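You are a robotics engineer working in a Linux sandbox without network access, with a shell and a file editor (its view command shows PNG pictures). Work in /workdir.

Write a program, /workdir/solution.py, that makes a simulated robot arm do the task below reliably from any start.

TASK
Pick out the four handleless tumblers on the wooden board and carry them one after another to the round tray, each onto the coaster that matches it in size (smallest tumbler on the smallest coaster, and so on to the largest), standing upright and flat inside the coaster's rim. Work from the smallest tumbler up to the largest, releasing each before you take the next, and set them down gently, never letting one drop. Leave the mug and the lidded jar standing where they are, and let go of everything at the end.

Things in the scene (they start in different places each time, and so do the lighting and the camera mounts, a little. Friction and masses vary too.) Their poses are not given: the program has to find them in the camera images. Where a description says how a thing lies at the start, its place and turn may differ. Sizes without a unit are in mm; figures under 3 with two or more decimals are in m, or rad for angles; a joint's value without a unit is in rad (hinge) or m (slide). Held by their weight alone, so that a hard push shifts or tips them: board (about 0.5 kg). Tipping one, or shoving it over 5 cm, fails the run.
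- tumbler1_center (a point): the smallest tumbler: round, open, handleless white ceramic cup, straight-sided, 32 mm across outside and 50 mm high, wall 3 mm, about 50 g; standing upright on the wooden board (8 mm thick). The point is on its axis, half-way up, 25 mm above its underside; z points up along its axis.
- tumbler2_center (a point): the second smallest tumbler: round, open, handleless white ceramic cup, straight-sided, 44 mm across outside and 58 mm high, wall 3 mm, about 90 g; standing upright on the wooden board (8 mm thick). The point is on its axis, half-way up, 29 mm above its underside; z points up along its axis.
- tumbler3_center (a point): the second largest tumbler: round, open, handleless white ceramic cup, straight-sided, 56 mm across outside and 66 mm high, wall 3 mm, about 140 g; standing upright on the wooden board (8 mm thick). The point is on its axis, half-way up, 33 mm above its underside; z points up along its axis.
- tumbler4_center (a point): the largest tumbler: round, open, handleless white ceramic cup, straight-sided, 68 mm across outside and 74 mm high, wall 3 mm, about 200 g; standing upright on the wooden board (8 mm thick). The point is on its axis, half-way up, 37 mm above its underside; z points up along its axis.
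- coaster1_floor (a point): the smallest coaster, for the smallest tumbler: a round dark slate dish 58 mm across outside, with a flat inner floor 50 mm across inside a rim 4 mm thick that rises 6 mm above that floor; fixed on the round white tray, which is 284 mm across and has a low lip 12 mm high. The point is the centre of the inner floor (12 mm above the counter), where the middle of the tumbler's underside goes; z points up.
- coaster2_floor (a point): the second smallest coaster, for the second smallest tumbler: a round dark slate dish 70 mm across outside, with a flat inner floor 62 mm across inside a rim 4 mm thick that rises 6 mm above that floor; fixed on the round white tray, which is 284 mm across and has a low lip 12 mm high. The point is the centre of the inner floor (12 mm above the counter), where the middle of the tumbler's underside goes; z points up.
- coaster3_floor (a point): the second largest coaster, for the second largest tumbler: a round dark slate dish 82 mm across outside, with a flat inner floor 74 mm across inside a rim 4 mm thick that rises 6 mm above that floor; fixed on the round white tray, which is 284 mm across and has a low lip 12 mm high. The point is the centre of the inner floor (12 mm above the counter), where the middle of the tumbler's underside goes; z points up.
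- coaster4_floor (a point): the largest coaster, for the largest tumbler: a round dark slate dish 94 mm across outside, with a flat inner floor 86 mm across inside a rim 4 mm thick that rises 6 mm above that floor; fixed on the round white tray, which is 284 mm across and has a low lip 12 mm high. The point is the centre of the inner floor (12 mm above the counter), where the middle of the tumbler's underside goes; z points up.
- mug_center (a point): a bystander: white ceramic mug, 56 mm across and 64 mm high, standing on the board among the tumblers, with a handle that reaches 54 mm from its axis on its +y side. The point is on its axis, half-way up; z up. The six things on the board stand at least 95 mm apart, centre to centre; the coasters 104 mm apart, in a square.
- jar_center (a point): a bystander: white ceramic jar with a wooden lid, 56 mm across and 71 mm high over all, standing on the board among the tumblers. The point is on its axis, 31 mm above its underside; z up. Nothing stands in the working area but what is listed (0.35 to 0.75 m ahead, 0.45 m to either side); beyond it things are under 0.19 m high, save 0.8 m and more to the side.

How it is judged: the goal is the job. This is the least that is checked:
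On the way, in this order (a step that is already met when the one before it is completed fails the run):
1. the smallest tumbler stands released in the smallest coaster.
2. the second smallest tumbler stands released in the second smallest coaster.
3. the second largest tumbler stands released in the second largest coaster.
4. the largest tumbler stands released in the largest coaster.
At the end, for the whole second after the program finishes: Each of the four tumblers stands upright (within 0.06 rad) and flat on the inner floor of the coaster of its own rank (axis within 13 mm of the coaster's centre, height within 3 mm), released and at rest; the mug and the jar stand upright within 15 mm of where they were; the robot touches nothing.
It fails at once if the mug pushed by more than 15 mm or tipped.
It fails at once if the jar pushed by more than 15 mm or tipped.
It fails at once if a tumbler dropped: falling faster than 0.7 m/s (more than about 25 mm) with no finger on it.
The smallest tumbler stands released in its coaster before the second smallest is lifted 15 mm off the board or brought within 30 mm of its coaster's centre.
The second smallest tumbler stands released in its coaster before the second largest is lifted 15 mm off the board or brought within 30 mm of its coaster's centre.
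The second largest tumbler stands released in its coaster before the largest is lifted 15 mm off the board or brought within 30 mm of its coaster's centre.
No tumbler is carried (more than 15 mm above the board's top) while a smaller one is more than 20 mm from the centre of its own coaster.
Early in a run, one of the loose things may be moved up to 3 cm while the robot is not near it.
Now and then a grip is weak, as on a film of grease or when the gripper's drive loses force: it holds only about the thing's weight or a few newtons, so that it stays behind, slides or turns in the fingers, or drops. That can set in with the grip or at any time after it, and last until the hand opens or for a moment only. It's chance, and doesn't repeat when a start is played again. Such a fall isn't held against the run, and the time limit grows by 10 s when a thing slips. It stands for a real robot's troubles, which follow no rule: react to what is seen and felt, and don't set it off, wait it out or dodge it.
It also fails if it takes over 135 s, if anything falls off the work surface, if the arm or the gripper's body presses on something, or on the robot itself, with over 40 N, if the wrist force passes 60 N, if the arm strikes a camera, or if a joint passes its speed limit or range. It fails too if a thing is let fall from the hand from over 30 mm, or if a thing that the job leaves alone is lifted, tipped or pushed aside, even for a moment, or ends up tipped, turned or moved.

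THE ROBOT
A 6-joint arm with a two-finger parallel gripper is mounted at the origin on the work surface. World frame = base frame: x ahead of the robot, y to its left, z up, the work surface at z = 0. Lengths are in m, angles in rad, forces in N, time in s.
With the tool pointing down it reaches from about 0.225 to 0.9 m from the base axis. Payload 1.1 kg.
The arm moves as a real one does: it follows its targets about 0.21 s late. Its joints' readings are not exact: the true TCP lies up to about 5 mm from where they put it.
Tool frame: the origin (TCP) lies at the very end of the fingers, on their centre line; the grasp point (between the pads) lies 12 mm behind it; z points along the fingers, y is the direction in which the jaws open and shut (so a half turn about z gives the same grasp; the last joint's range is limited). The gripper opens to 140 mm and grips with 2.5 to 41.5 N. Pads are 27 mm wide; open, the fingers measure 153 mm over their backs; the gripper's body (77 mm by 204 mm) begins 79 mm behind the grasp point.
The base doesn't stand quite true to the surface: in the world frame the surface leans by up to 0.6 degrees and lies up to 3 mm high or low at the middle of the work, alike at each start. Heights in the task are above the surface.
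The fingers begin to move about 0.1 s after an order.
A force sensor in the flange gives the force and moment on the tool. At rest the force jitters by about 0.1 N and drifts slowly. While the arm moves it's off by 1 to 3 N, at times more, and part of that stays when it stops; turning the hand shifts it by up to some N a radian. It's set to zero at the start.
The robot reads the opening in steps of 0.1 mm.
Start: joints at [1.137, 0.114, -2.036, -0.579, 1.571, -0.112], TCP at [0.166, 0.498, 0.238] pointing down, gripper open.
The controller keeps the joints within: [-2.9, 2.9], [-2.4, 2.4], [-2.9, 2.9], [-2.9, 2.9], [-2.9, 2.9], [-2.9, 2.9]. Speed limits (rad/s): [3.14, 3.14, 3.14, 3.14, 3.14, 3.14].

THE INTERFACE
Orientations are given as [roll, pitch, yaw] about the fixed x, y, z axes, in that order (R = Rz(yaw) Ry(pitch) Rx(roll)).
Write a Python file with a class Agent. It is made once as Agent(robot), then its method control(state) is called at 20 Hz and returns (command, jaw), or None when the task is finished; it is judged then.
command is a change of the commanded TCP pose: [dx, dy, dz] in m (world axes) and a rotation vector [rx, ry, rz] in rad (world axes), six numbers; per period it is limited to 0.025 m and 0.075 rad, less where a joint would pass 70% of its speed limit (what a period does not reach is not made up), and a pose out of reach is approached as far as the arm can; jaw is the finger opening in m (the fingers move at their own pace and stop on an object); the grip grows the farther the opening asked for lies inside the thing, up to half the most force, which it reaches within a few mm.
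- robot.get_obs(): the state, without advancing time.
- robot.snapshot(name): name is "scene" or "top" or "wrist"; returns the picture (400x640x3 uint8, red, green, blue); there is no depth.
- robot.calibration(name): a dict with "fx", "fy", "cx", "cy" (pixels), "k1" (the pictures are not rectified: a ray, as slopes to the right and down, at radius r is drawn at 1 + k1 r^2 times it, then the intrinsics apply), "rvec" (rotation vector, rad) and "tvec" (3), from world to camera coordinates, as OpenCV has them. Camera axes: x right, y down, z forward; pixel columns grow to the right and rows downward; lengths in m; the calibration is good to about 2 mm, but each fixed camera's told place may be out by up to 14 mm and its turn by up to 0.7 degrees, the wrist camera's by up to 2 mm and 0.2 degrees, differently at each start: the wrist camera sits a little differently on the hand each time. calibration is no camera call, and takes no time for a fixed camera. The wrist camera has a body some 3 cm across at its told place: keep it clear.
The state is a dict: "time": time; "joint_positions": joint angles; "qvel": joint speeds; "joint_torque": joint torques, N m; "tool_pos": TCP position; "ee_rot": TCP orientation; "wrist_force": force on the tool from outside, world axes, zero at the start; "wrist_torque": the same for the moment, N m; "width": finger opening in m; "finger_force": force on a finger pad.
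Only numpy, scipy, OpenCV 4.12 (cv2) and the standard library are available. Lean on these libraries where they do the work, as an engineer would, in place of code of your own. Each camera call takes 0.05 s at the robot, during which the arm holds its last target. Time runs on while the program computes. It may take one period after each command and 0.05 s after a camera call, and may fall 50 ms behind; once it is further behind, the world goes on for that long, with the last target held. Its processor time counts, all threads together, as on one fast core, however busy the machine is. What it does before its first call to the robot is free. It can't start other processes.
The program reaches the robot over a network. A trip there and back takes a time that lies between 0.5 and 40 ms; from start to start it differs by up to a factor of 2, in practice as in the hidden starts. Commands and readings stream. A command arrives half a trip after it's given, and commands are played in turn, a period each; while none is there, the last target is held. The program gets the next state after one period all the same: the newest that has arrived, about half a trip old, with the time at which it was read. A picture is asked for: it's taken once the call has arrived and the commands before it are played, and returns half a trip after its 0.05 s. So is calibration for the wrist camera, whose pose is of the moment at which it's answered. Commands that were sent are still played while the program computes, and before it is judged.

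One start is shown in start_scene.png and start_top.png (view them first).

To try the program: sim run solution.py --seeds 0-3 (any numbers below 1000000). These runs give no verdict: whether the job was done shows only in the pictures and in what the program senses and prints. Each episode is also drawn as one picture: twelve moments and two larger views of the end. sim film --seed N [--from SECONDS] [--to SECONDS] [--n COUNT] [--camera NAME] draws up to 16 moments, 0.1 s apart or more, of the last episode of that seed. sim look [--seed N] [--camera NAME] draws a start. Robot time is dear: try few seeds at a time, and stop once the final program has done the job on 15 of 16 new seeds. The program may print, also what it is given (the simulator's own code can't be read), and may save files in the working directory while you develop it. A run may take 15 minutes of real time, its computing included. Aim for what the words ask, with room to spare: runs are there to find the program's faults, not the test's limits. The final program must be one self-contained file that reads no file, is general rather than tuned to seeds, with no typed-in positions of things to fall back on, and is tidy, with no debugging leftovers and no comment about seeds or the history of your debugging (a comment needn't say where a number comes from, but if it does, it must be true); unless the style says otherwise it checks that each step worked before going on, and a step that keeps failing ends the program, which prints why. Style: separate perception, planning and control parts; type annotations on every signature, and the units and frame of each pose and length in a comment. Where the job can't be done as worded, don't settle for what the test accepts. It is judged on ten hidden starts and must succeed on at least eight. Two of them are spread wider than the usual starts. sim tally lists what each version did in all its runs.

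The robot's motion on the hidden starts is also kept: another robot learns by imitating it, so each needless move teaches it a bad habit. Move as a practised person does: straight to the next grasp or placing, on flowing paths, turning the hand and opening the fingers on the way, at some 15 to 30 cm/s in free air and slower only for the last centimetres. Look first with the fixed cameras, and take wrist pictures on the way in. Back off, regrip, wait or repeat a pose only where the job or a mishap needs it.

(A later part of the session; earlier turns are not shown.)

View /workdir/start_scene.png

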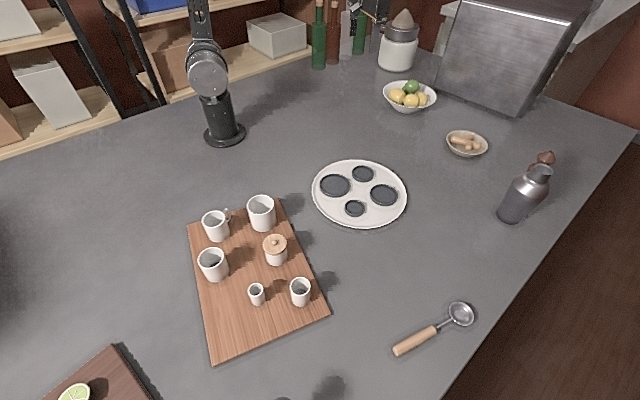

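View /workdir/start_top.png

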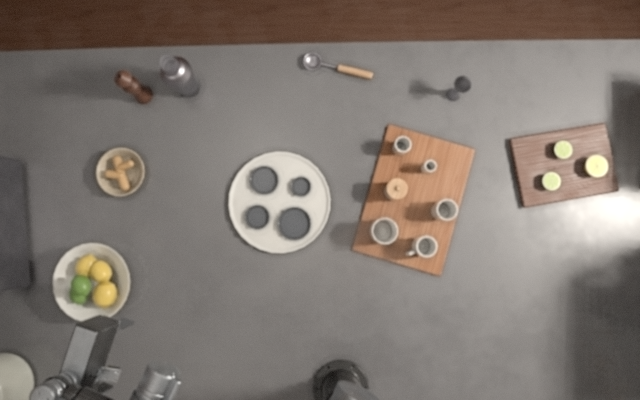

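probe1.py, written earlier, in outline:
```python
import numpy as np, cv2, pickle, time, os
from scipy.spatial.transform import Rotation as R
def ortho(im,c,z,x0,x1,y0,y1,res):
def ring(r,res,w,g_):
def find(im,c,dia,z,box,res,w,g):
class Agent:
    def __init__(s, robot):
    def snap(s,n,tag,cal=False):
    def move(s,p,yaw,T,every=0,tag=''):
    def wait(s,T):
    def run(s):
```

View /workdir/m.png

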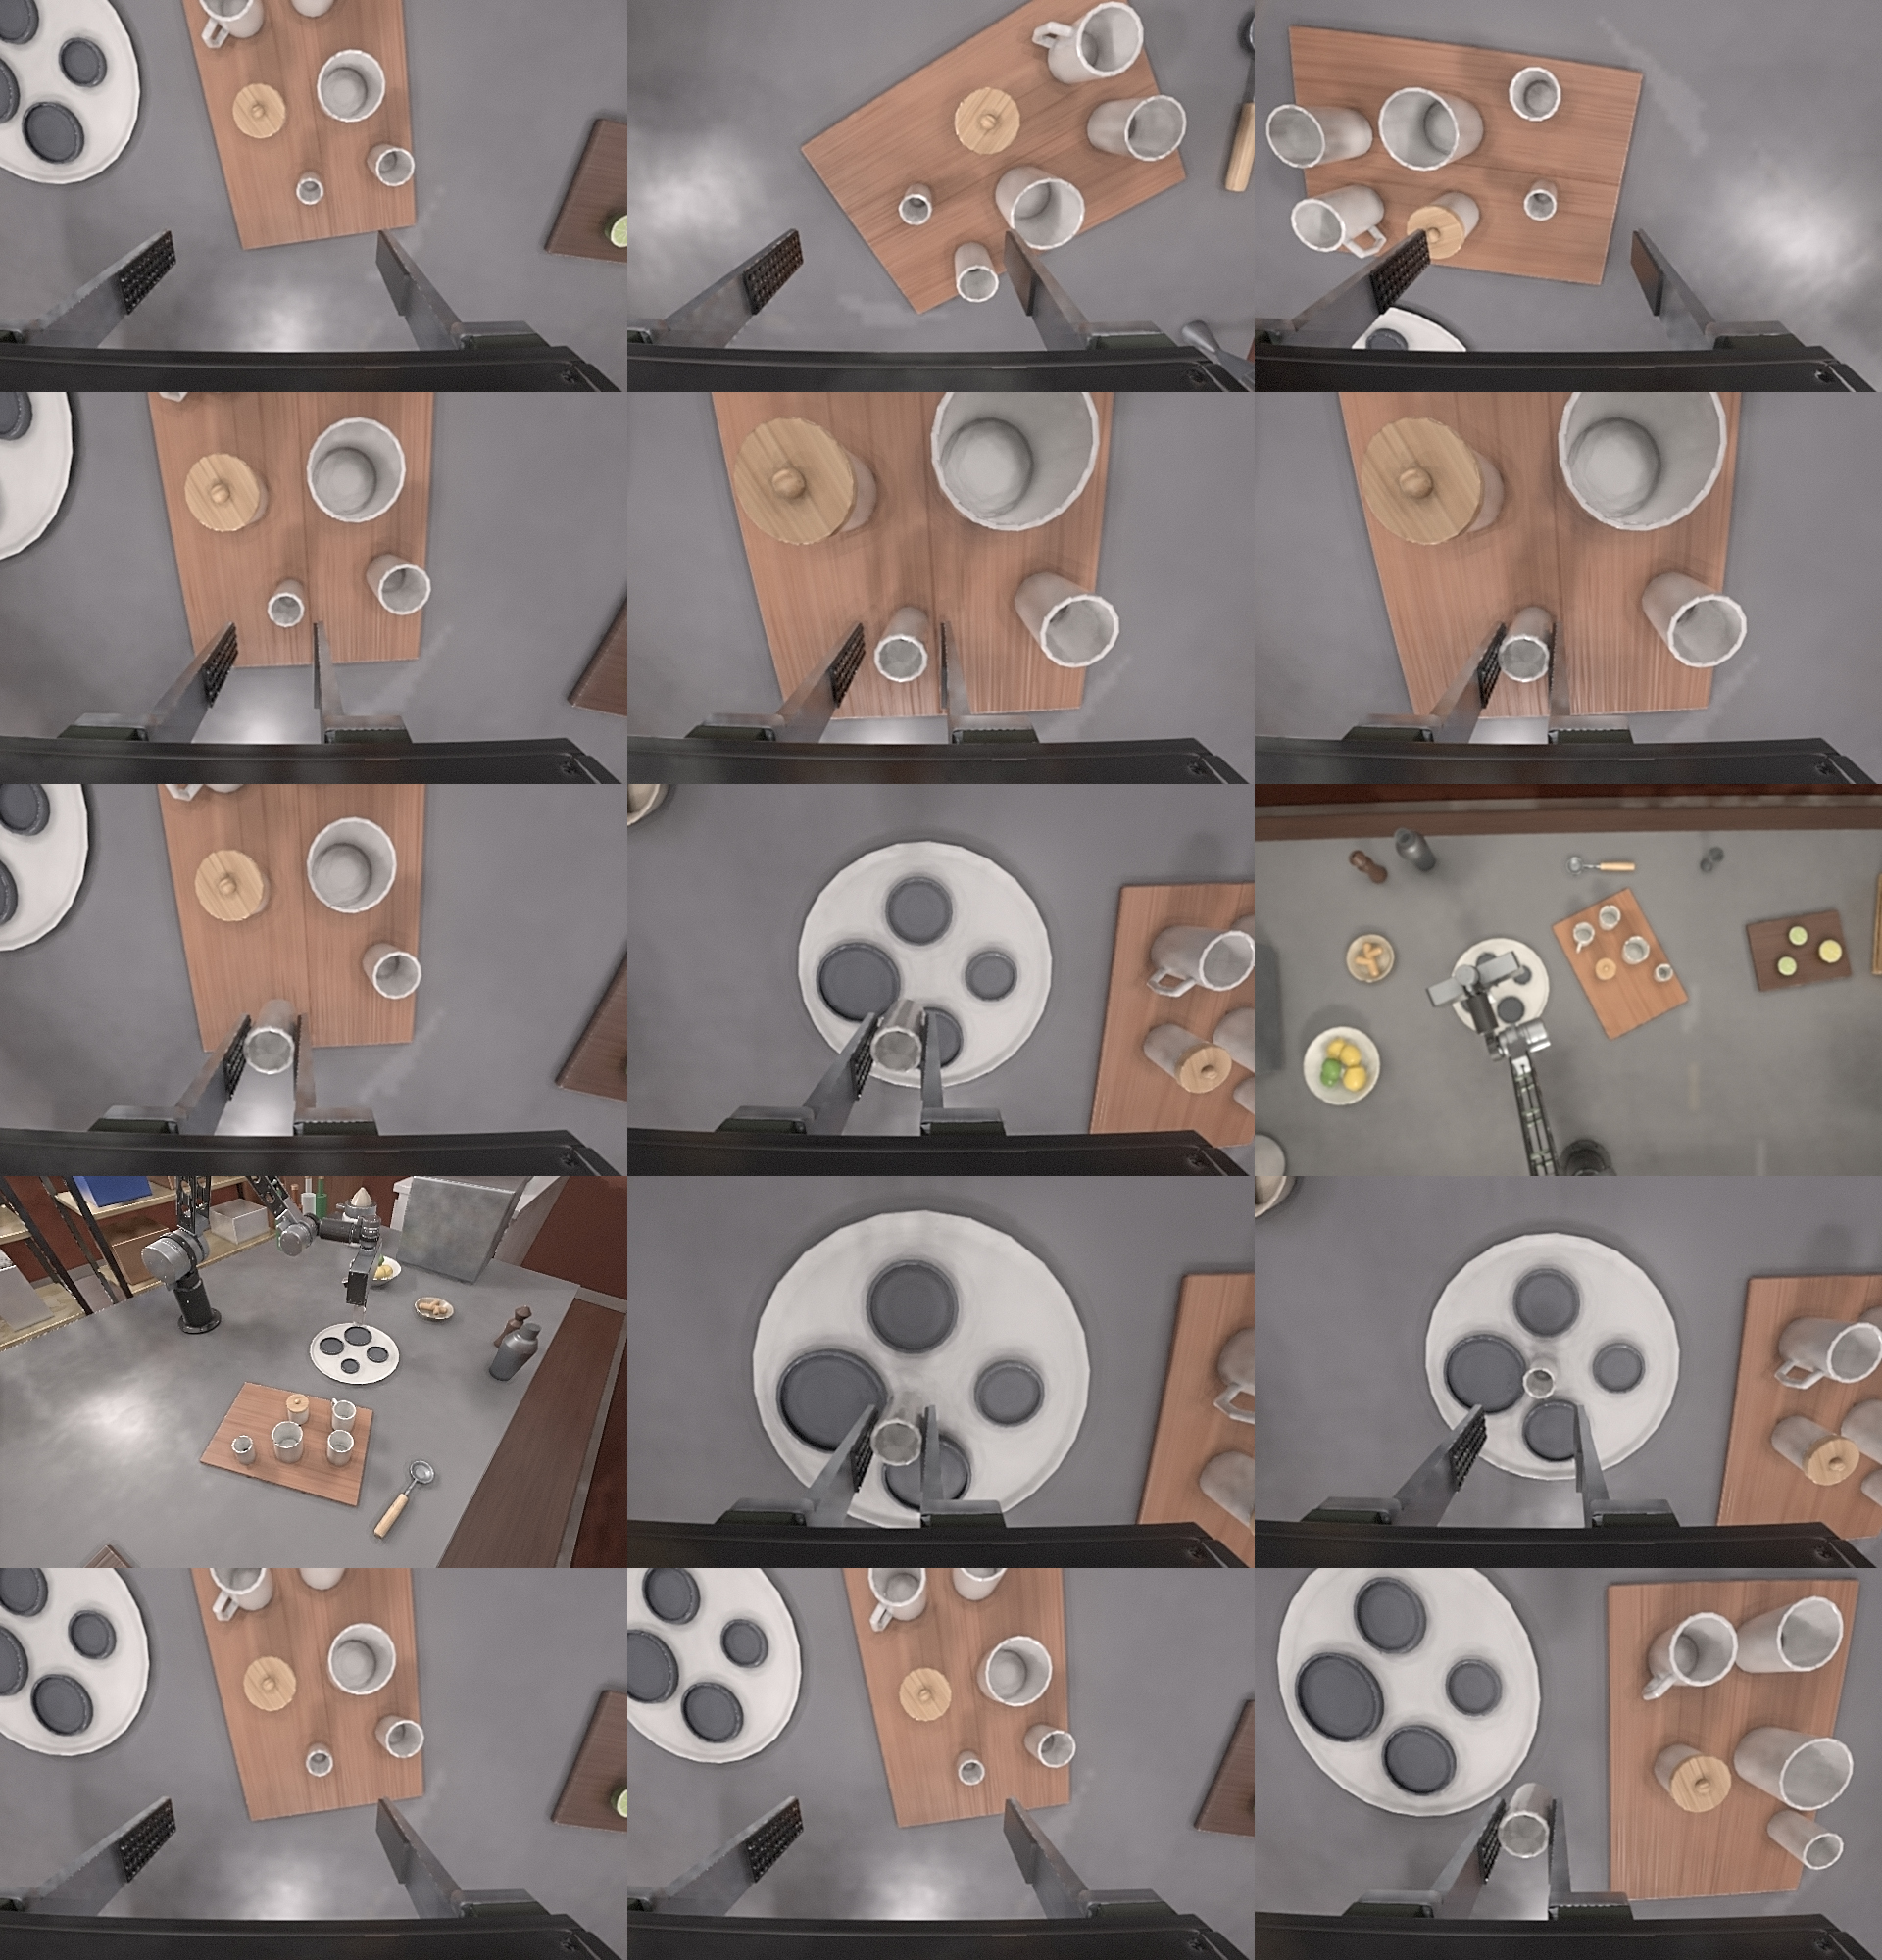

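```bash
cd /workdir; cat > a2.py <<'E'
import pickle,glob,cv2,numpy as np
from probe1 import *
from scipy.spatial.transform import Slerp
np.set_printoptions(precision=4,suppress=True,linewidth=200)
log,pics=pickle.load(open(sorted(glob.glob('data/p1_*'))[-1],'rb'))
S={s['time']:s for s,_,_ in log}; S.update({p['o']['time']:p['o'] for p in pics})
T=np.array(sorted(S)); P=np.array([S[t]['tool_pos'] for t in T]); Q=Slerp(T,R.from_euler('xyz',[S[t]['ee_rot'] for t in T]))
def pose(t): return np.array([np.interp(t,T,P[:,i]) for i in range(3)]),Q(t).as_matrix()
for p in pics:
  if p['n']=='wrist' and p['c']:
    c=p['c'];Rc=R.from_rotvec(c['rvec']).as_matrix();pp,Rt=pose(p['o']['time'])
    print(p['tag'],Rt.T@(-Rc.T@c['tvec']-pp),R.from_matrix(Rc@Rt).as_rotvec())
c0=pics[1]['c'];Rc=R.from_rotvec(c0['rvec']).as_matrix();pp,Rt=pose(0.1)
Rct=Rc@Rt; tct=Rc@pp+c0['tvec']
def cal(t):
    pp,Rt=pose(t); Rw=Rct@Rt.T
    return dict(c0,rvec=R.from_matrix(Rw).as_rotvec(),tvec=tct-Rw@pp)
for p in pics:
  if p['n']=='wrist' and 2.4<p['t0']<17:
    t=p['o']['time']; v=(pose(t)[0]-pose(t-.05)[0])/.05
    s=f"{p['tag']:10s} {v} "
    for dt in (-.05,-.025,0):
        q,m=find(p['im'],cal(t+dt),.032,.058,(.42,.52,-.2,-.1),.0004,.0008,.003); s+=f' {q} {m:.2f}'
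    print(s)
for st,c,j in log:
    if 12.4<st['time']<13.9 or 16.4<st['time']<17: print(f"{st['time']:.3f}",j,f"{st['width']:.4f} {st['finger_force']:.1f}",st['wrist_force'])
E
python3 a2.py
```

```bash
cd /workdir; sim film --seed 0 --from 16.5 --to 20 --n 12 --camera wrist
```

```text
start [ 0.0843  0.0226 -0.1729] [ 0.2301  0.2304 -1.5579]
h200 [ 0.0843  0.0226 -0.1729] [ 0.2301  0.2304 -1.5579]
h140y1.5 [ 0.0843  0.0226 -0.1729] [ 0.2301  0.2304 -1.5579]
h140y-1.5 [ 0.0843  0.0226 -0.1729] [ 0.2301  0.2304 -1.5579]
h110 [ 0.0843  0.0226 -0.1729] [ 0.2301  0.2304 -1.5579]
low [ 0.0843  0.0226 -0.1729] [ 0.2301  0.2304 -1.5579]
grip [ 0.0843  0.0226 -0.1729] [ 0.2301  0.2304 -1.5579]
up [ 0.0843  0.0226 -0.1729] [ 0.2301  0.2304 -1.5579]
tray [ 0.0843  0.0225 -0.1729] [ 0.2301  0.2304 -1.5578]
traylow [ 0.0843  0.0226 -0.1729] [ 0.2301  0.2304 -1.5579]
end [ 0.0843  0.0225 -0.1729] [ 0.2301  0.2304 -1.5578]
fly        [ 0.155  -0.3137 -0.0173]  [ 0.4756 -0.148 ] 0.35 [ 0.4768 -0.1568] 0.35 [ 0.478  -0.1652] 0.35
fly        [ 0.1213 -0.2481 -0.0136]  [ 0.4748 -0.1452] 0.39 [ 0.4768 -0.1516] 0.39 [ 0.4784 -0.1584] 0.39
fly        [ 0.0809 -0.1673 -0.0093]  [ 0.4748 -0.1448] 0.37 [ 0.4764 -0.1492] 0.37 [ 0.478  -0.1536] 0.37
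fly        [ 0.0418 -0.08   -0.0049]  [ 0.4744 -0.1448] 0.41 [ 0.4756 -0.1468] 0.41 [ 0.4764 -0.1488] 0.41
fly        [ 0.0093 -0.018  -0.0005]  [ 0.4744 -0.1448] 0.42 [ 0.4748 -0.1452] 0.42 [ 0.4748 -0.146 ] 0.42
h200       [ 0.     -0.0001  0.0001]  [ 0.4744 -0.1448] 0.38 [ 0.4744 -0.1448] 0.38 [ 0.4744 -0.1448] 0.38
side       [0.0043 0.0166 0.    ]  [ 0.4744 -0.1448] 0.39 [ 0.4748 -0.1444] 0.38 [ 0.4748 -0.144 ] 0.39
side       [ 0.0067  0.1204 -0.0005]  [ 0.4744 -0.1448] 0.36 [ 0.4748 -0.142 ] 0.37 [ 0.4748 -0.1388] 0.37
side       [ 0.0097  0.1421 -0.    ]  [ 0.4748 -0.144 ] 0.36 [ 0.4752 -0.1404] 0.36 [ 0.4752 -0.1368] 0.36
side       [ 0.0031  0.0554 -0.0003]  [ 0.4748 -0.1452] 0.40 [ 0.4748 -0.144 ] 0.40 [ 0.4748 -0.1424] 0.40
side       [-0.0014 -0.0143  0.    ]  [ 0.4748 -0.1452] 0.35 [ 0.4748 -0.1456] 0.35 [ 0.4748 -0.146 ] 0.35
side       [ 0.0061 -0.1478  0.0021]  [ 0.4748 -0.1452] 0.36 [ 0.4748 -0.1488] 0.36 [ 0.4752 -0.1524] 0.36
side       [ 0.0005 -0.1772 -0.0003]  [ 0.4744 -0.1448] 0.37 [ 0.4744 -0.1496] 0.37 [ 0.4744 -0.154 ] 0.37
side       [-0.0008 -0.0704  0.    ]  [ 0.4744 -0.1448] 0.35 [ 0.4744 -0.1464] 0.35 [ 0.4744 -0.1484] 0.35
h140y1.5   [-0.0001  0.     -0.0001]  [ 0.4744 -0.148 ] 0.45 [ 0.4744 -0.148 ] 0.45 [ 0.4744 -0.148 ] 0.45
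h140y-1.5  [-0.0001  0.0001 -0.0001]  [ 0.4772 -0.144 ] 0.43 [ 0.4772 -0.144 ] 0.43 [ 0.4772 -0.144 ] 0.43
h110       [ 0.0001  0.0002 -0.0002]  [ 0.4744 -0.1452] 0.41 [ 0.4744 -0.1452] 0.41 [ 0.4744 -0.1452] 0.41
low        [-0.0007  0.0003 -0.0013]  [ 0.4744 -0.1456] 0.42 [ 0.4744 -0.1456] 0.42 [ 0.4744 -0.1456] 0.42
12.450 0.14 0.1397 0.0 [-9.1944  4.4997  0.3448]
12.558 0.052 0.1397 0.0 [-9.1339  4.6014  0.1579]
12.608 0.052 0.1397 0.0 [-9.2497  4.73    0.3186]
12.658 0.052 0.1349 0.0 [-9.4449  4.6108  0.2719]
12.708 0.052 0.1261 0.0 [-9.2875  4.4543  0.6619]
12.758 0.052 0.1161 0.0 [-9.8561  4.7594  0.7418]
12.808 0.052 0.1054 0.0 [-9.4795  4.9969  0.0701]
12.858 0.052 0.0946 0.0 [-9.2947  4.9836  0.2509]
12.908 0.052 0.0837 0.0 [-8.6149  4.6657  0.1326]
12.958 0.052 0.0729 0.0 [-8.758   4.955   0.9147]
13.008 0.052 0.0619 0.0 [-9.3674  3.2364  1.2072]
13.058 0.052 0.0554 0.0 [-9.4297  4.5391  0.2292]
13.108 0.052 0.0533 0.0 [-9.2205  4.4979  0.753 ]
13.158 0.052 0.0524 0.0 [-9.9505  3.5761  0.5787]
13.208 0.052 0.0521 0.0 [-8.575   3.3889  1.6268]
13.258 0.052 0.0520 0.0 [-8.1959  3.4737 -0.0807]
13.308 0.052 0.0520 0.0 [-8.0311  3.0863  0.11  ]
13.358 0.052 0.0520 0.0 [-8.1157  1.9059  0.3901]
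13.408 0.052 0.0520 0.0 [-8.5448  1.2436 -0.1795]
13.458 0.052 0.0520 0.0 [-8.0026  0.7655  0.637 ]
13.508 0.052 0.0520 0.0 [-7.7648  0.948   0.6312]
13.558 0.052 0.0520 0.0 [-7.4793  0.0381  0.8934]
13.608 0.052 0.0520 0.0 [-7.0343 -0.1053  0.112 ]
13.658 0.052 0.0520 0.0 [-5.8052  0.0094  0.7095]
13.708 0.052 0.0520 0.0 [-6.6046  0.1837 -0.1617]
13.758 0.052 0.0520 0.0 [-5.3594 -0.2403  0.2283]
13.808 0.052 0.0520 0.0 [-5.0507 -0.9977  0.1684]
13.858 0.052 0.0520 0.0 [-5.4129 -0.215  -0.6356]
16.408 0.052 0.0520 0.0 [-4.9986 -1.125   0.6739]
16.458 0.052 0.0520 0.0 [-4.9484 -1.1423  0.4511]
16.567 0.022 0.0520 0.0 [-5.0673 -1.0239  0.4968]
16.617 0.022 0.0520 0.0 [-4.8556 -0.7356  0.69  ]
16.667 0.022 0.0472 0.0 [-4.9794 -0.9471  0.5189]
16.717 0.022 0.0386 0.0 [-4.9879 -0.7815  0.6858]
16.767 0.022 0.0315 20.8 [-5.2269 -0.1806  1.4692]
16.817 0.022 0.0315 20.7 [-5.176  -0.8026  1.622 ]
16.867 0.022 0.0315 20.7 [-4.815  -0.8176  1.3886]
16.917 0.022 0.0315 20.7 [-4.9362 -0.748   1.4549]
16.967 0.022 0.0315 20.7 [-4.8639 -0.7954  1.3706]
```

```text
picture: /workdir/pics/part_0_0.png
```

View /workdir/pics/part_0_0.png

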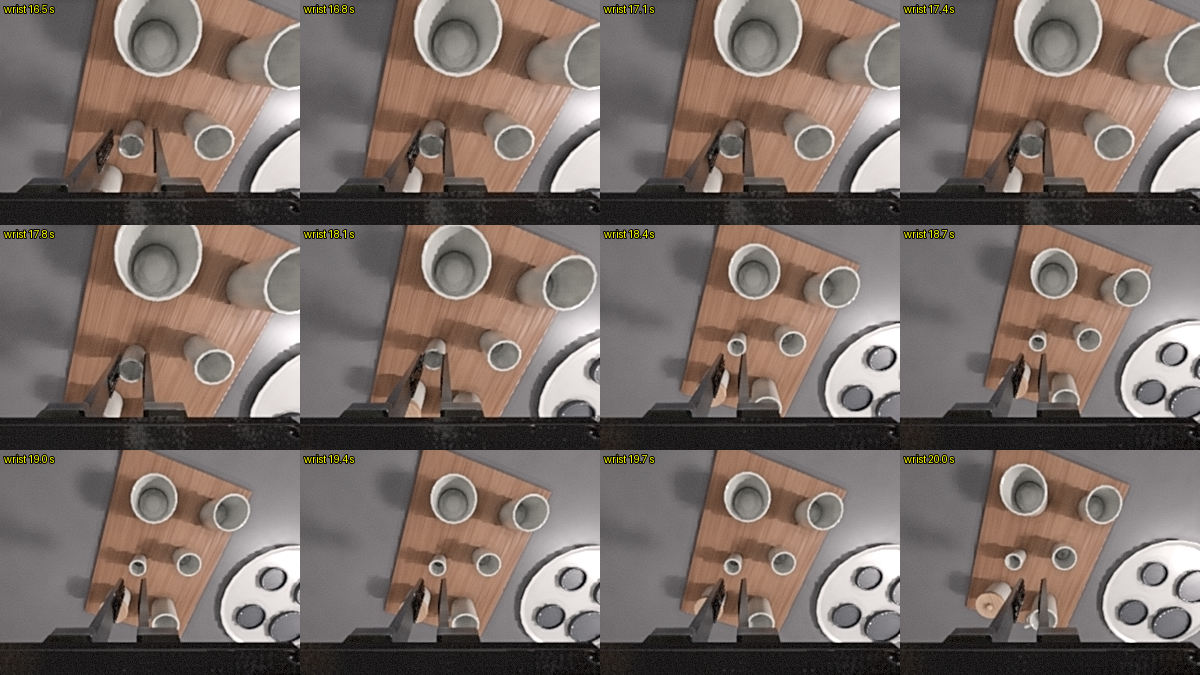

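```bash
cd /workdir; mkdir -p src; cat > src/a_head.py <<'E'
"""Carry four tumblers, smallest first, from the board to their coasters.

Three parts: perception (pictures -> where things are), planning (where things are -> grasps,
routes and strokes) and control (strokes and senses -> commands).

Lengths are in m, angles in rad, times in s and forces in N.  "World" is the robot's base frame.
"Tool" has its origin at the finger tips, z along the fingers and y along the jaws.
A hand pose is [x, y, z, yaw, tilt]: the finger tips in the world, the heading of the tool's x
axis, and the lean of the fingers from straight down towards that heading.
"""
from __future__ import annotations

from collections import deque
from collections.abc import Callable, Generator, Sequence
from dataclasses import dataclass, field, replace
from typing import Any

import cv2
import numpy as np
from numpy.lib.stride_tricks import sliding_window_view
from scipy import ndimage, optimize, signal
from scipy.spatial.transform import Rotation, Slerp

cv2.setNumThreads(1)

Array = np.ndarray
State = dict[str, Any]
Steps = Generator[None, None, Any]  # a piece of behaviour; it yields once per control period

# The things, in m.  Heights are above the counter.
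TUMBLER_SIZES = ((0.016, 0.050), (0.022, 0.058), (0.028, 0.066), (0.034, 0.074))  # radius, height
MUG_SIZE = (0.028, 0.064)
JAR_SIZE = (0.028, 0.071)
LID_HEIGHT = 0.064  # above the jar's underside
WALL = 0.003
BOARD_TOP = 0.008
TRAY_RADIUS, TRAY_FLOOR, TRAY_LIP = 0.142, 0.006, 0.012
COASTER_RADII = np.array([0.029, 0.035, 0.041, 0.047])  # outside
COASTER_FLOOR, COASTER_TOP, COASTER_WALL, COASTER_PITCH = 0.012, 0.018, 0.004, 0.104
WORK_CENTRE = np.array([0.55, 0.0])  # world xy of the working area ...
WORK_HALF = np.array([0.29, 0.52])  # ... and its half extent, with room for camera error

# The robot.
PERIOD = 0.05  # s
CAMERA_CALL = 0.05  # s from the exposure to the end of a camera call
MAX_OPENING = 0.14  # m
PAD_HALF_WIDTH = 0.0135  # m, along tool x
PAD_CENTRE = 0.012  # m behind the finger tips
BODY_START = 0.091  # m behind the finger tips
BODY_HALF = (0.0385, 0.102)  # m, along tool x and y
UP = np.array([0.0, 0.0, 1.0])


def heading(angle: float | Array) -> Array:
    """Horizontal unit vectors (world) at the given angles from the x axis."""
    return np.stack([np.cos(angle), np.sin(angle), np.zeros_like(angle)], axis=-1)


def spokes(count: int) -> Array:
    """Horizontal unit vectors (world) spread evenly round the circle."""
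    return heading(np.arange(count) * 2 * np.pi / count)


def span(a: Array, b: Array) -> float | Array:
    """Horizontal distance (m) between world points."""
    return np.linalg.norm(a[..., :2] - b[..., :2], axis=-1)


def wrap(angle: float | Array) -> float | Array:
    """The same angle (rad) within half a turn of zero."""
    return (angle + np.pi) % (2 * np.pi) - np.pi


def orientation(poses: Array) -> Rotation:
    """Tool-to-world rotation of hand poses."""
    yaw, tilt = poses[..., 3], poses[..., 4]
    return Rotation.from_euler("ZXY", np.stack([yaw, np.full_like(yaw, np.pi), tilt], axis=-1))


class Failure(Exception):
    """A step that keeps failing; the message says why."""


E
cat > src/b_perc.py <<'E'
# ======================================================================================
# Perception
# ======================================================================================

@dataclass(eq=False)
class Thing:
    """A tumbler, the mug or the jar."""

    radius: float  # m
    height: float  # m
    base: Array  # centre of the underside, world, m
    lidded: bool = False
    seen_close: bool = False  # placed by the wrist camera rather than by a fixed one
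    handle_votes: Array = field(default_factory=lambda: np.zeros(72))  # evidence per world heading

    @property
    def top(self) -> Array:
        """Centre of the rim or lid, world, m."""
        return self.base + UP * (LID_HEIGHT if self.lidded else self.height)

    @property
    def handle_direction(self) -> Array:
        """Unit vector (world) in which a handle most likely points."""
        return spokes(len(self.handle_votes))[np.argmax(self.handle_votes)]


class View:
    """One picture with the camera's model; `rot` and `shift` (m) take world to camera."""

    def __init__(self, picture: Array, lens: dict[str, Any], rot: Array, shift: Array) -> None:
        self.matrix = np.array([[lens["fx"], 0, lens["cx"]], [0, lens["fy"], lens["cy"]], [0, 0, 1]])
        self.distortion = np.array([lens["k1"], 0.0, 0.0, 0.0])
        self.rot, self.shift = rot, shift
        self.eye = -rot.T @ shift  # world, m
        red, green, blue = cv2.split(picture.astype(np.float32))
        self.white = cv2.log(blue + 20)  # ceramic stands out from wood and slate
        self.tan = cv2.log(np.maximum(red + green - blue, 0) + 20)  # the lid stands out from all
        self.warmth = (red - blue) / (red + 20)  # wood stands out from ceramic and counter

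    @classmethod
    def fixed(cls, picture: Array, calibration: dict[str, Any]) -> View:
        rot = Rotation.from_rotvec(np.ravel(calibration["rvec"])).as_matrix()
        return cls(picture, calibration, rot, np.ravel(calibration["tvec"]))

    def project(self, points: Array) -> Array:
        """Pixels of world points (m)."""
        local = points @ self.rot.T + self.shift
        slope = local[..., :2] / np.maximum(local[..., 2:], 1e-3)
        spread = np.minimum(np.sum(slope**2, axis=-1, keepdims=True), 4.0)
        return slope * (1 + self.distortion[0] * spread) * self.matrix[0, 0] + self.matrix[:2, 2]

    def sample(self, layer: Array, points: Array) -> Array:
        """Values of a layer at an (n, m, 3) grid of world points (m); NaN where unseen."""
        return cv2.remap(layer, self.project(points).astype(np.float32), None, cv2.INTER_LINEAR,
                         borderValue=np.nan)

    def rectify(self, layer: Array, centre: Array, half: Sequence[int], step: float) -> Array:
        """A layer laid on the level plane through `centre` (world, m), indexed [x, y], with
        `half` cells of `step` (m) to either side."""
        corner = centre - step * np.array([half[0], half[1], 0])
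        to_camera = np.column_stack([self.rot[:, 1] * step, self.rot[:, 0] * step,
                                     self.rot @ corner + self.shift])
        maps = cv2.initUndistortRectifyMap(self.matrix, self.distortion, np.linalg.inv(to_camera),
                                           np.eye(3), (2 * half[1] + 1, 2 * half[0] + 1), cv2.CV_32FC1)
        return cv2.remap(layer, *maps, cv2.INTER_LINEAR, borderValue=np.nan)

    def onto_level(self, points: Array, height: float | Array) -> Array:
        """World points (m) moved along their lines of sight to the given height (m)."""
        rays = points - self.eye
        return self.eye + rays * ((height - self.eye[2]) / rays[..., 2])[..., None]

    def hide(self, points: Array) -> None:
        """Blank out the convex body spanned by world points (m)."""
        outline = cv2.convexHull(np.round(self.project(points)).astype(np.int32))
        for layer in (self.white, self.tan, self.warmth):
            cv2.fillConvexPoly(layer, outline, np.nan)

    def hide_hand(self, tips: Array, turn: Rotation, opening: float) -> None:
        """Blank out the gripper, its tips at `tips` (world, m) and `opening` (m) wide."""
        inner = opening / 2
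        boxes = [((-0.04, 0.04), (-0.11, 0.11), (-0.11, 0.002 - BODY_START))]  # tool, m
        for side in (-1, 1):
            boxes.append(((-0.014, 0.014), (side * inner, side * (inner + 0.009)), (-BODY_START, 0.001)))
            boxes.append(((-0.02, 0.02), (side * inner, side * (inner + 0.036)), (-BODY_START, -0.078)))
        for box in boxes:
            self.hide(tips + turn.apply(np.stack(np.meshgrid(*box), axis=-1).reshape(-1, 3)))

    def hide_cylinder(self, base: Array, radius: float, height: float) -> None:
        """Blank out an upright cylinder (m) standing at `base` (world, m)."""
        ring = base + radius * spokes(16)
        self.hide(np.vstack([ring, ring + UP * height]))


def contrast_map(view: View, layer: Array, centre: Array, half: Array, step: float, bright: Array,
                 dark: Sequence[Array]) -> tuple[Array, Array]:
    """Slide a pattern over the level plane within `half` (m, x and y) of `centre` (world, m).

    The pattern's `bright` points should outshine each of their `dark` partners (all are world
    offsets, m).  Returns each place (world, m) and how well the pattern holds there, from 0 to 1.
    """
    cells = np.round(np.stack([bright, *dark])[..., :2] / step).astype(int)
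    border, count = np.abs(cells).max(), np.ceil(half / step).astype(int)
    patch = view.rectify(layer, centre, count + border, step)
    windows = sliding_window_view(patch, tuple(2 * count + 1))
    total, seen = np.zeros((2, *windows.shape[2:]), np.float32)
    for point in cells.swapaxes(0, 1) + border:
        values = windows[point[:, 0], point[:, 1]]
        lead = np.clip(values[0] - values[1:], -0.1, 0.2).mean(axis=0) / 0.2
        seen += np.isfinite(lead)
        total += np.nan_to_num(lead, copy=False)
    offsets = np.mgrid[-count[0]:count[0] + 1, -count[1]:count[1] + 1, 0:1][..., 0]
    return centre + step * np.moveaxis(offsets, 0, -1), total / np.maximum(seen, 0.7 * len(bright))


def top_map(view: View, thing: Thing, centre: Array, half: Array, step: float) -> tuple[Array, Array]:
    """`contrast_map` for the rim or lid of a thing, `step` (m) being about half a pixel."""
    out, gap = spokes(32), 0.001 + 2.4 * step
    if thing.lidded:
        return contrast_map(view, view.tan, centre, half, step, out * (thing.radius - gap),
                            [out * (thing.radius + gap)])
    crest = thing.radius - WALL / 2
    return contrast_map(view, view.white, centre, half, step, out * crest,
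                        [out * (crest - gap), out * (crest + gap)])


def best_place(places: Array, scores: Array) -> tuple[Array, float]:
    """The place (world, m) with the highest score, and that score."""
    index = np.unravel_index(np.argmax(scores), scores.shape)
    return places[index], float(scores[index])


def trace(view: View, layer: Array, points: Array, out: Array, reach: float, order: int) -> tuple[Array, Array]:
    """Move world points (m) up to `reach` (m) along `out` to a rising edge (order 1) or a bright
    crest (order 2).  Returns the points and which of them found one."""
    step = 0.0002
    offsets = np.arange(-reach - 0.003, reach + 0.003, step)
    profiles = view.sample(layer, points[:, None] + offsets[:, None] * out[:, None])
    width = (0.0006 if order == 1 else 0.001) / step
    response = ndimage.gaussian_filter1d(profiles, width, order=order, truncate=3.0, axis=1)
    response = np.nan_to_num(response * (width if order == 1 else -width**2))
    response[:, np.abs(offsets) > reach] = 0
    return points + offsets[response.argmax(axis=1), None] * out, response.max(axis=1) > 0.02


def fit_rim(view: View, thing: Thing, guess: Array) -> Array | None:
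    """Centre (world, m) of a rim near `guess`; its height follows from its apparent size."""
    out, crest = spokes(64), thing.radius - WALL / 2
    points, found = trace(view, view.white, guess + crest * out, out, 0.003, order=2)
    points = points[found]
    if len(points) < 28:
        return None

    def misses(centre: Array) -> Array:
        return span(view.onto_level(points, centre[2]), centre) - crest

    fit = optimize.least_squares(misses, guess, loss="cauchy", f_scale=0.0004, x_scale=0.001, max_nfev=12)
    return fit.x if np.sum(np.abs(fit.fun) < 0.0008) >= 28 else None


def handle_evidence(view: View, thing: Thing, others: Sequence[Thing], top: Array) -> Array:
    """How much a white bar sticks out at each world heading from a rim at `top` (world, m)."""
    out = spokes(len(thing.handle_votes))
    bar = top - UP * 0.014 + out[:, None] * np.linspace(0.037, 0.047, 5)[:, None]
    aside = 0.010 * np.cross(UP, out)[:, None]
    flanks = np.maximum(view.sample(view.white, bar + aside), view.sample(view.white, bar - aside))
    lead = np.nan_to_num(view.sample(view.white, bar) - flanks)
    for other in others:
        for level in np.linspace(0, other.height, 5):
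            lead[span(view.onto_level(bar, other.base[2] + level), other.base) < other.radius + 0.003] = 0
    return np.clip(lead, 0, 0.4).mean(axis=1)


def find_coasters(view: View) -> Array:
    """Floor centres (world, m) of the coasters in a top view, smallest first."""
    step, centre = 0.002, np.append(WORK_CENTRE, COASTER_TOP)
    out = spokes(64)
    places, scores = contrast_map(view, view.white, centre, WORK_HALF - 0.08, 2 * step,
                                  out * (TRAY_RADIUS - 0.01), [out * (TRAY_RADIUS + 0.01)])
    centre, score = best_place(places, scores)
    if score < 0.5:
        raise Failure("the tray is not to be seen")
    half = int((TRAY_RADIUS - 0.012) / step)
    patch = np.nan_to_num(view.rectify(view.white, centre, (half, half), step))
    inside = np.hypot(*np.mgrid[-half:half + 1, -half:half + 1]) < half
    slate, ceramic = np.percentile(patch[inside], [12, 75])
    dark = ndimage.binary_opening(inside & (patch < 0.6 * slate + 0.4 * ceramic), iterations=5)
    count, _, stats, middles = cv2.connectedComponentsWithStats(dark.astype(np.uint8))
    if count < 5:
        raise Failure("four coasters are not to be seen on the tray")
    largest = 1 + np.argsort(stats[1:, cv2.CC_STAT_AREA])[-4:]
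    corners = (middles[largest, ::-1] - half) @ np.array([step, 1j * step])
    middle = corners.mean()
    twist = np.angle(np.sum((corners - middle)**4)) / 4
    angles = twist + np.round((np.angle(corners - middle) - twist) / (np.pi / 2)) * np.pi / 2
    centre = centre + [middle.real, middle.imag, COASTER_FLOOR - COASTER_TOP]
    return centre + heading(angles) * COASTER_PITCH / np.sqrt(2)


def fit_coasters(view: View, coasters: Array, reach: float) -> Array | None:
    """The coasters' floor centres (world, m) from a wrist view, within `reach` (m) of the given."""
    middle = coasters.mean(axis=0)
    out = np.tile(spokes(40), (4, 1))
    rank = np.repeat(np.arange(4), 40)
    facing = np.sum((view.eye - coasters[rank] - out * COASTER_RADII[rank, None]) * out, axis=1) > 0
    levels = np.where(facing, TRAY_FLOOR, COASTER_TOP) - COASTER_FLOOR  # the outline's foot or top

    def placed(change: Array) -> Array:
        return middle + change[:3] + Rotation.from_rotvec(UP * change[3]).apply(coasters - middle)

    def outline(change: Array) -> Array:
        return placed(change)[rank] + out * COASTER_RADII[rank, None] + UP * levels[:, None]

    flat = (view.onto_level(outline(np.zeros(4)), middle[2]) - middle)[::2]
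    places, scores = contrast_map(view, view.white, middle, np.full(2, reach), 0.002,
                                  flat + 0.003 * out[::2], [flat - 0.003 * out[::2]])
    place, score = best_place(places, scores)
    if score < 0.35:
        return None
    change = np.append(place - middle, 0.0)
    for width in (0.005, 0.0025):
        points, found = trace(view, view.white, outline(change), out, width, order=1)

        def misses(trial: Array) -> Array:
            centres = placed(trial)[rank]
            gaps = span(view.onto_level(points, centres[:, 2] + levels), centres) - COASTER_RADII[rank]
            return np.append(gaps[found], [0.1 * trial[2], 0.01 * trial[3]])

        fit = optimize.least_squares(misses, change, loss="cauchy", f_scale=0.0005,
                                     x_scale=[0.001, 0.001, 0.001, 0.01], max_nfev=10)
        change = fit.x
    support = np.bincount(rank[found][np.abs(fit.fun[:-2]) < 0.001], minlength=4)
    return placed(change) if np.sum(support >= 12) >= 2 and support.sum() >= 45 else None


class Scene:
    """Where everything is believed to be."""

    def __init__(self, view: View) -> None:
        """Survey the working area in a top view."""
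        self.coasters = find_coasters(view)  # floor centres, world, m
        self.coasters_seen_close = False
        self.top_error = np.zeros(3)  # world, m: what to add to a place found by the top camera
        self.board = self._find_board(view)
        blank = np.array([0.0, 0.0, BOARD_TOP])
        self.tumblers = [Thing(*size, blank) for size in TUMBLER_SIZES]
        self.mug, self.jar = Thing(*MUG_SIZE, blank), Thing(*JAR_SIZE, blank, lidded=True)
        self._find_things(view)
        self.surveyed = {thing: thing.base for thing in self.things}  # world, m, by the top camera
        self._tell_mug(view)

    @property
    def things(self) -> list[Thing]:
        return [*self.tumblers, self.mug, self.jar]

    def others(self, thing: Thing) -> list[Thing]:
        return [other for other in self.things if other is not thing]

    @staticmethod
    def _find_board(view: View) -> Array:
        """The board's four corners (world, m)."""
        step, centre = 0.004, np.append(WORK_CENTRE, BOARD_TOP)
        half = ((WORK_HALF + 0.05) / step).astype(int)
        warmth = np.nan_to_num(view.rectify(view.warmth, centre, half, step))
        labels, count = ndimage.label(ndimage.binary_opening(warmth > 0.2, iterations=1))
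        if count == 0:
            raise Failure("the board is not to be seen")
        cells = np.argwhere(labels == 1 + np.argmax(np.bincount(labels.ravel())[1:]))
        corners = (cv2.boxPoints(cv2.minAreaRect(cells.astype(np.float32))) - half) * step
        return centre + np.pad(corners, ((0, 0), (0, 1)))

    def _find_things(self, view: View) -> None:
        """Give each thing its best match on the board, the surest first and the jar last."""
        middle, half = self.board.mean(axis=0), np.ptp(self.board[:, :2], axis=0) / 2
        maps = {}
        for thing in self.things:
            places, scores = top_map(view, thing, middle + thing.top - thing.base, half, 0.0015)
            maps[thing] = places, np.where(self.on_board(places), scores, 0)
        while maps:
            thing = max(maps, key=lambda each: maps[each][1].max() - each.lidded)
            top, score = best_place(*maps.pop(thing))
            if score < 0.25:
                raise Failure("not all six things are to be seen on the board")
            thing.base = np.append(top[:2], BOARD_TOP)
            for other, (places, scores) in maps.items():
                scores[span(places, top) < thing.radius + other.radius] = 0

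    def on_board(self, points: Array) -> Array:
        """Whether world points (m) lie over the board."""
        sides = self.board[[1, 3], :2] - self.board[0, :2]
        shares = (points[..., :2] - self.board[0, :2]) @ np.linalg.inv(sides)
        return np.all((shares > 0) & (shares < 1), axis=-1)

    def _tell_mug(self, view: View, tops: dict[Thing, Array] | None = None) -> None:
        """The mug and the third tumbler are equally wide: the mug is the one with a handle."""
        twin = self.tumblers[2]
        for thing in (twin, self.mug):
            if tops is None or thing in tops:
                thing.handle_votes += handle_evidence(view, thing, self.others(thing), thing.top)
        if twin.handle_votes.max() > self.mug.handle_votes.max():
            twin.height, self.mug.height = self.mug.height, twin.height
            self.tumblers[2], self.mug = self.mug, twin


E
cat > t1.py <<'E'
exec(open('src/a_head.py').read()+open('src/b_perc.py').read())
import pickle,glob,time
np.set_printoptions(precision=3,suppress=True,linewidth=200)
out=[]
for f in sorted(glob.glob('data/s0_*')):
    d=pickle.load(open(f,'rb')); t=time.process_time(); v=View.fixed(*d['top']); s=Scene(v); t=time.process_time()-t
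    im=cv2.resize(d['top'][0],None,fx=2,fy=2,interpolation=cv2.INTER_CUBIC)
    def pl(P,c): cv2.polylines(im,[np.round(v.project(P)*2+.5).astype(np.int32)],True,c,1)
    sc=[]
    for th,c in zip(s.things,[(255,0,0),(0,255,0),(0,0,255),(255,255,0),(255,0,255),(0,255,255)]):
        pl(th.top+th.radius*spokes(30),c)
        P,S=top_map(v,th,s.board.mean(0)+th.top-th.base,np.ptp(s.board[:,:2],axis=0)/2,.0015)
        a=S[span(P,th.top)<.005].max()
        for o in s.things:
            if o is th or (o.radius==th.radius and not o.lidded and not th.lidded) or (th.lidded): S[span(P,o.top)<.02]=0
        sc.append(f'{a:.2f}/{S.max():.2f}')
    pl(np.array([s.mug.top,s.mug.top+.054*s.mug.handle_direction]),(255,0,255)); pl(s.board,(255,255,255))
    for c,r in zip(s.coasters,COASTER_RADII): pl(c+.006*UP+r*spokes(30),(0,255,0))
    print(f'{t:.2f}',*sc,'handle',s.mug.handle_votes.max().round(2),s.tumblers[2].handle_votes.max().round(2), 'board',span(s.board[0],s.board[[1,3]]))
    out.append(im[190:610,320:1010])
cv2.imwrite('m.png',np.vstack([np.hstack(out[i:i+3]) for i in range(0,12,3)])[...,::-1])
E
python3 t1.py
```

View /workdir/m.png

```text
0.09 0.82/0.46 0.67/0.31 0.60/0.35 0.51/0.25 0.50/0.35 0.98/0.61 handle 0.4 0.05 board [0.26  0.374]
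0.06 0.93/0.40 0.92/0.39 0.85/0.38 0.78/0.31 0.87/0.38 1.00/0.63 handle 0.4 0.04 board [0.264 0.377]
0.08 0.96/0.50 0.86/0.44 0.95/0.41 0.78/0.31 0.80/0.42 0.97/0.80 handle 0.4 0.05 board [0.373 0.259]
0.09 0.90/0.47 0.87/0.40 0.77/0.42 0.75/0.31 0.88/0.43 0.94/0.64 handle 0.4 0.1 board [0.379 0.265]
0.07 0.93/0.45 0.85/0.42 0.84/0.38 0.82/0.30 0.91/0.38 1.00/0.71 handle 0.4 0.06 board [0.376 0.263]
0.08 0.85/0.47 0.71/0.39 0.72/0.36 0.69/0.32 0.60/0.36 0.95/0.59 handle 0.4 0.04 board [0.373 0.261]
0.07 0.92/0.45 0.84/0.39 0.89/0.46 0.91/0.28 0.89/0.47 0.99/0.61 handle 0.2 0.09 board [0.258 0.372]
0.07 0.80/0.39 0.86/0.34 0.84/0.35 0.69/0.31 0.74/0.35 0.88/0.59 handle 0.4 0.03 board [0.377 0.263]
0.06 0.99/0.40 0.91/0.42 0.91/0.36 0.93/0.29 0.88/0.35 0.98/0.68 handle 0.4 0.1 board [0.377 0.264]
0.06 0.95/0.40 0.88/0.42 0.92/0.40 0.82/0.28 0.87/0.39 0.83/0.72 handle 0.39 0.04 board [0.378 0.265]
0.10 0.87/0.46 0.76/0.42 0.80/0.39 0.78/0.37 0.72/0.39 0.99/0.61 handle 0.4 0.06 board [0.378 0.263]
0.06 0.86/0.42 0.79/0.39 0.82/0.36 0.62/0.30 0.64/0.36 0.85/0.63 handle 0.39 0.04 board [0.262 0.375]
```

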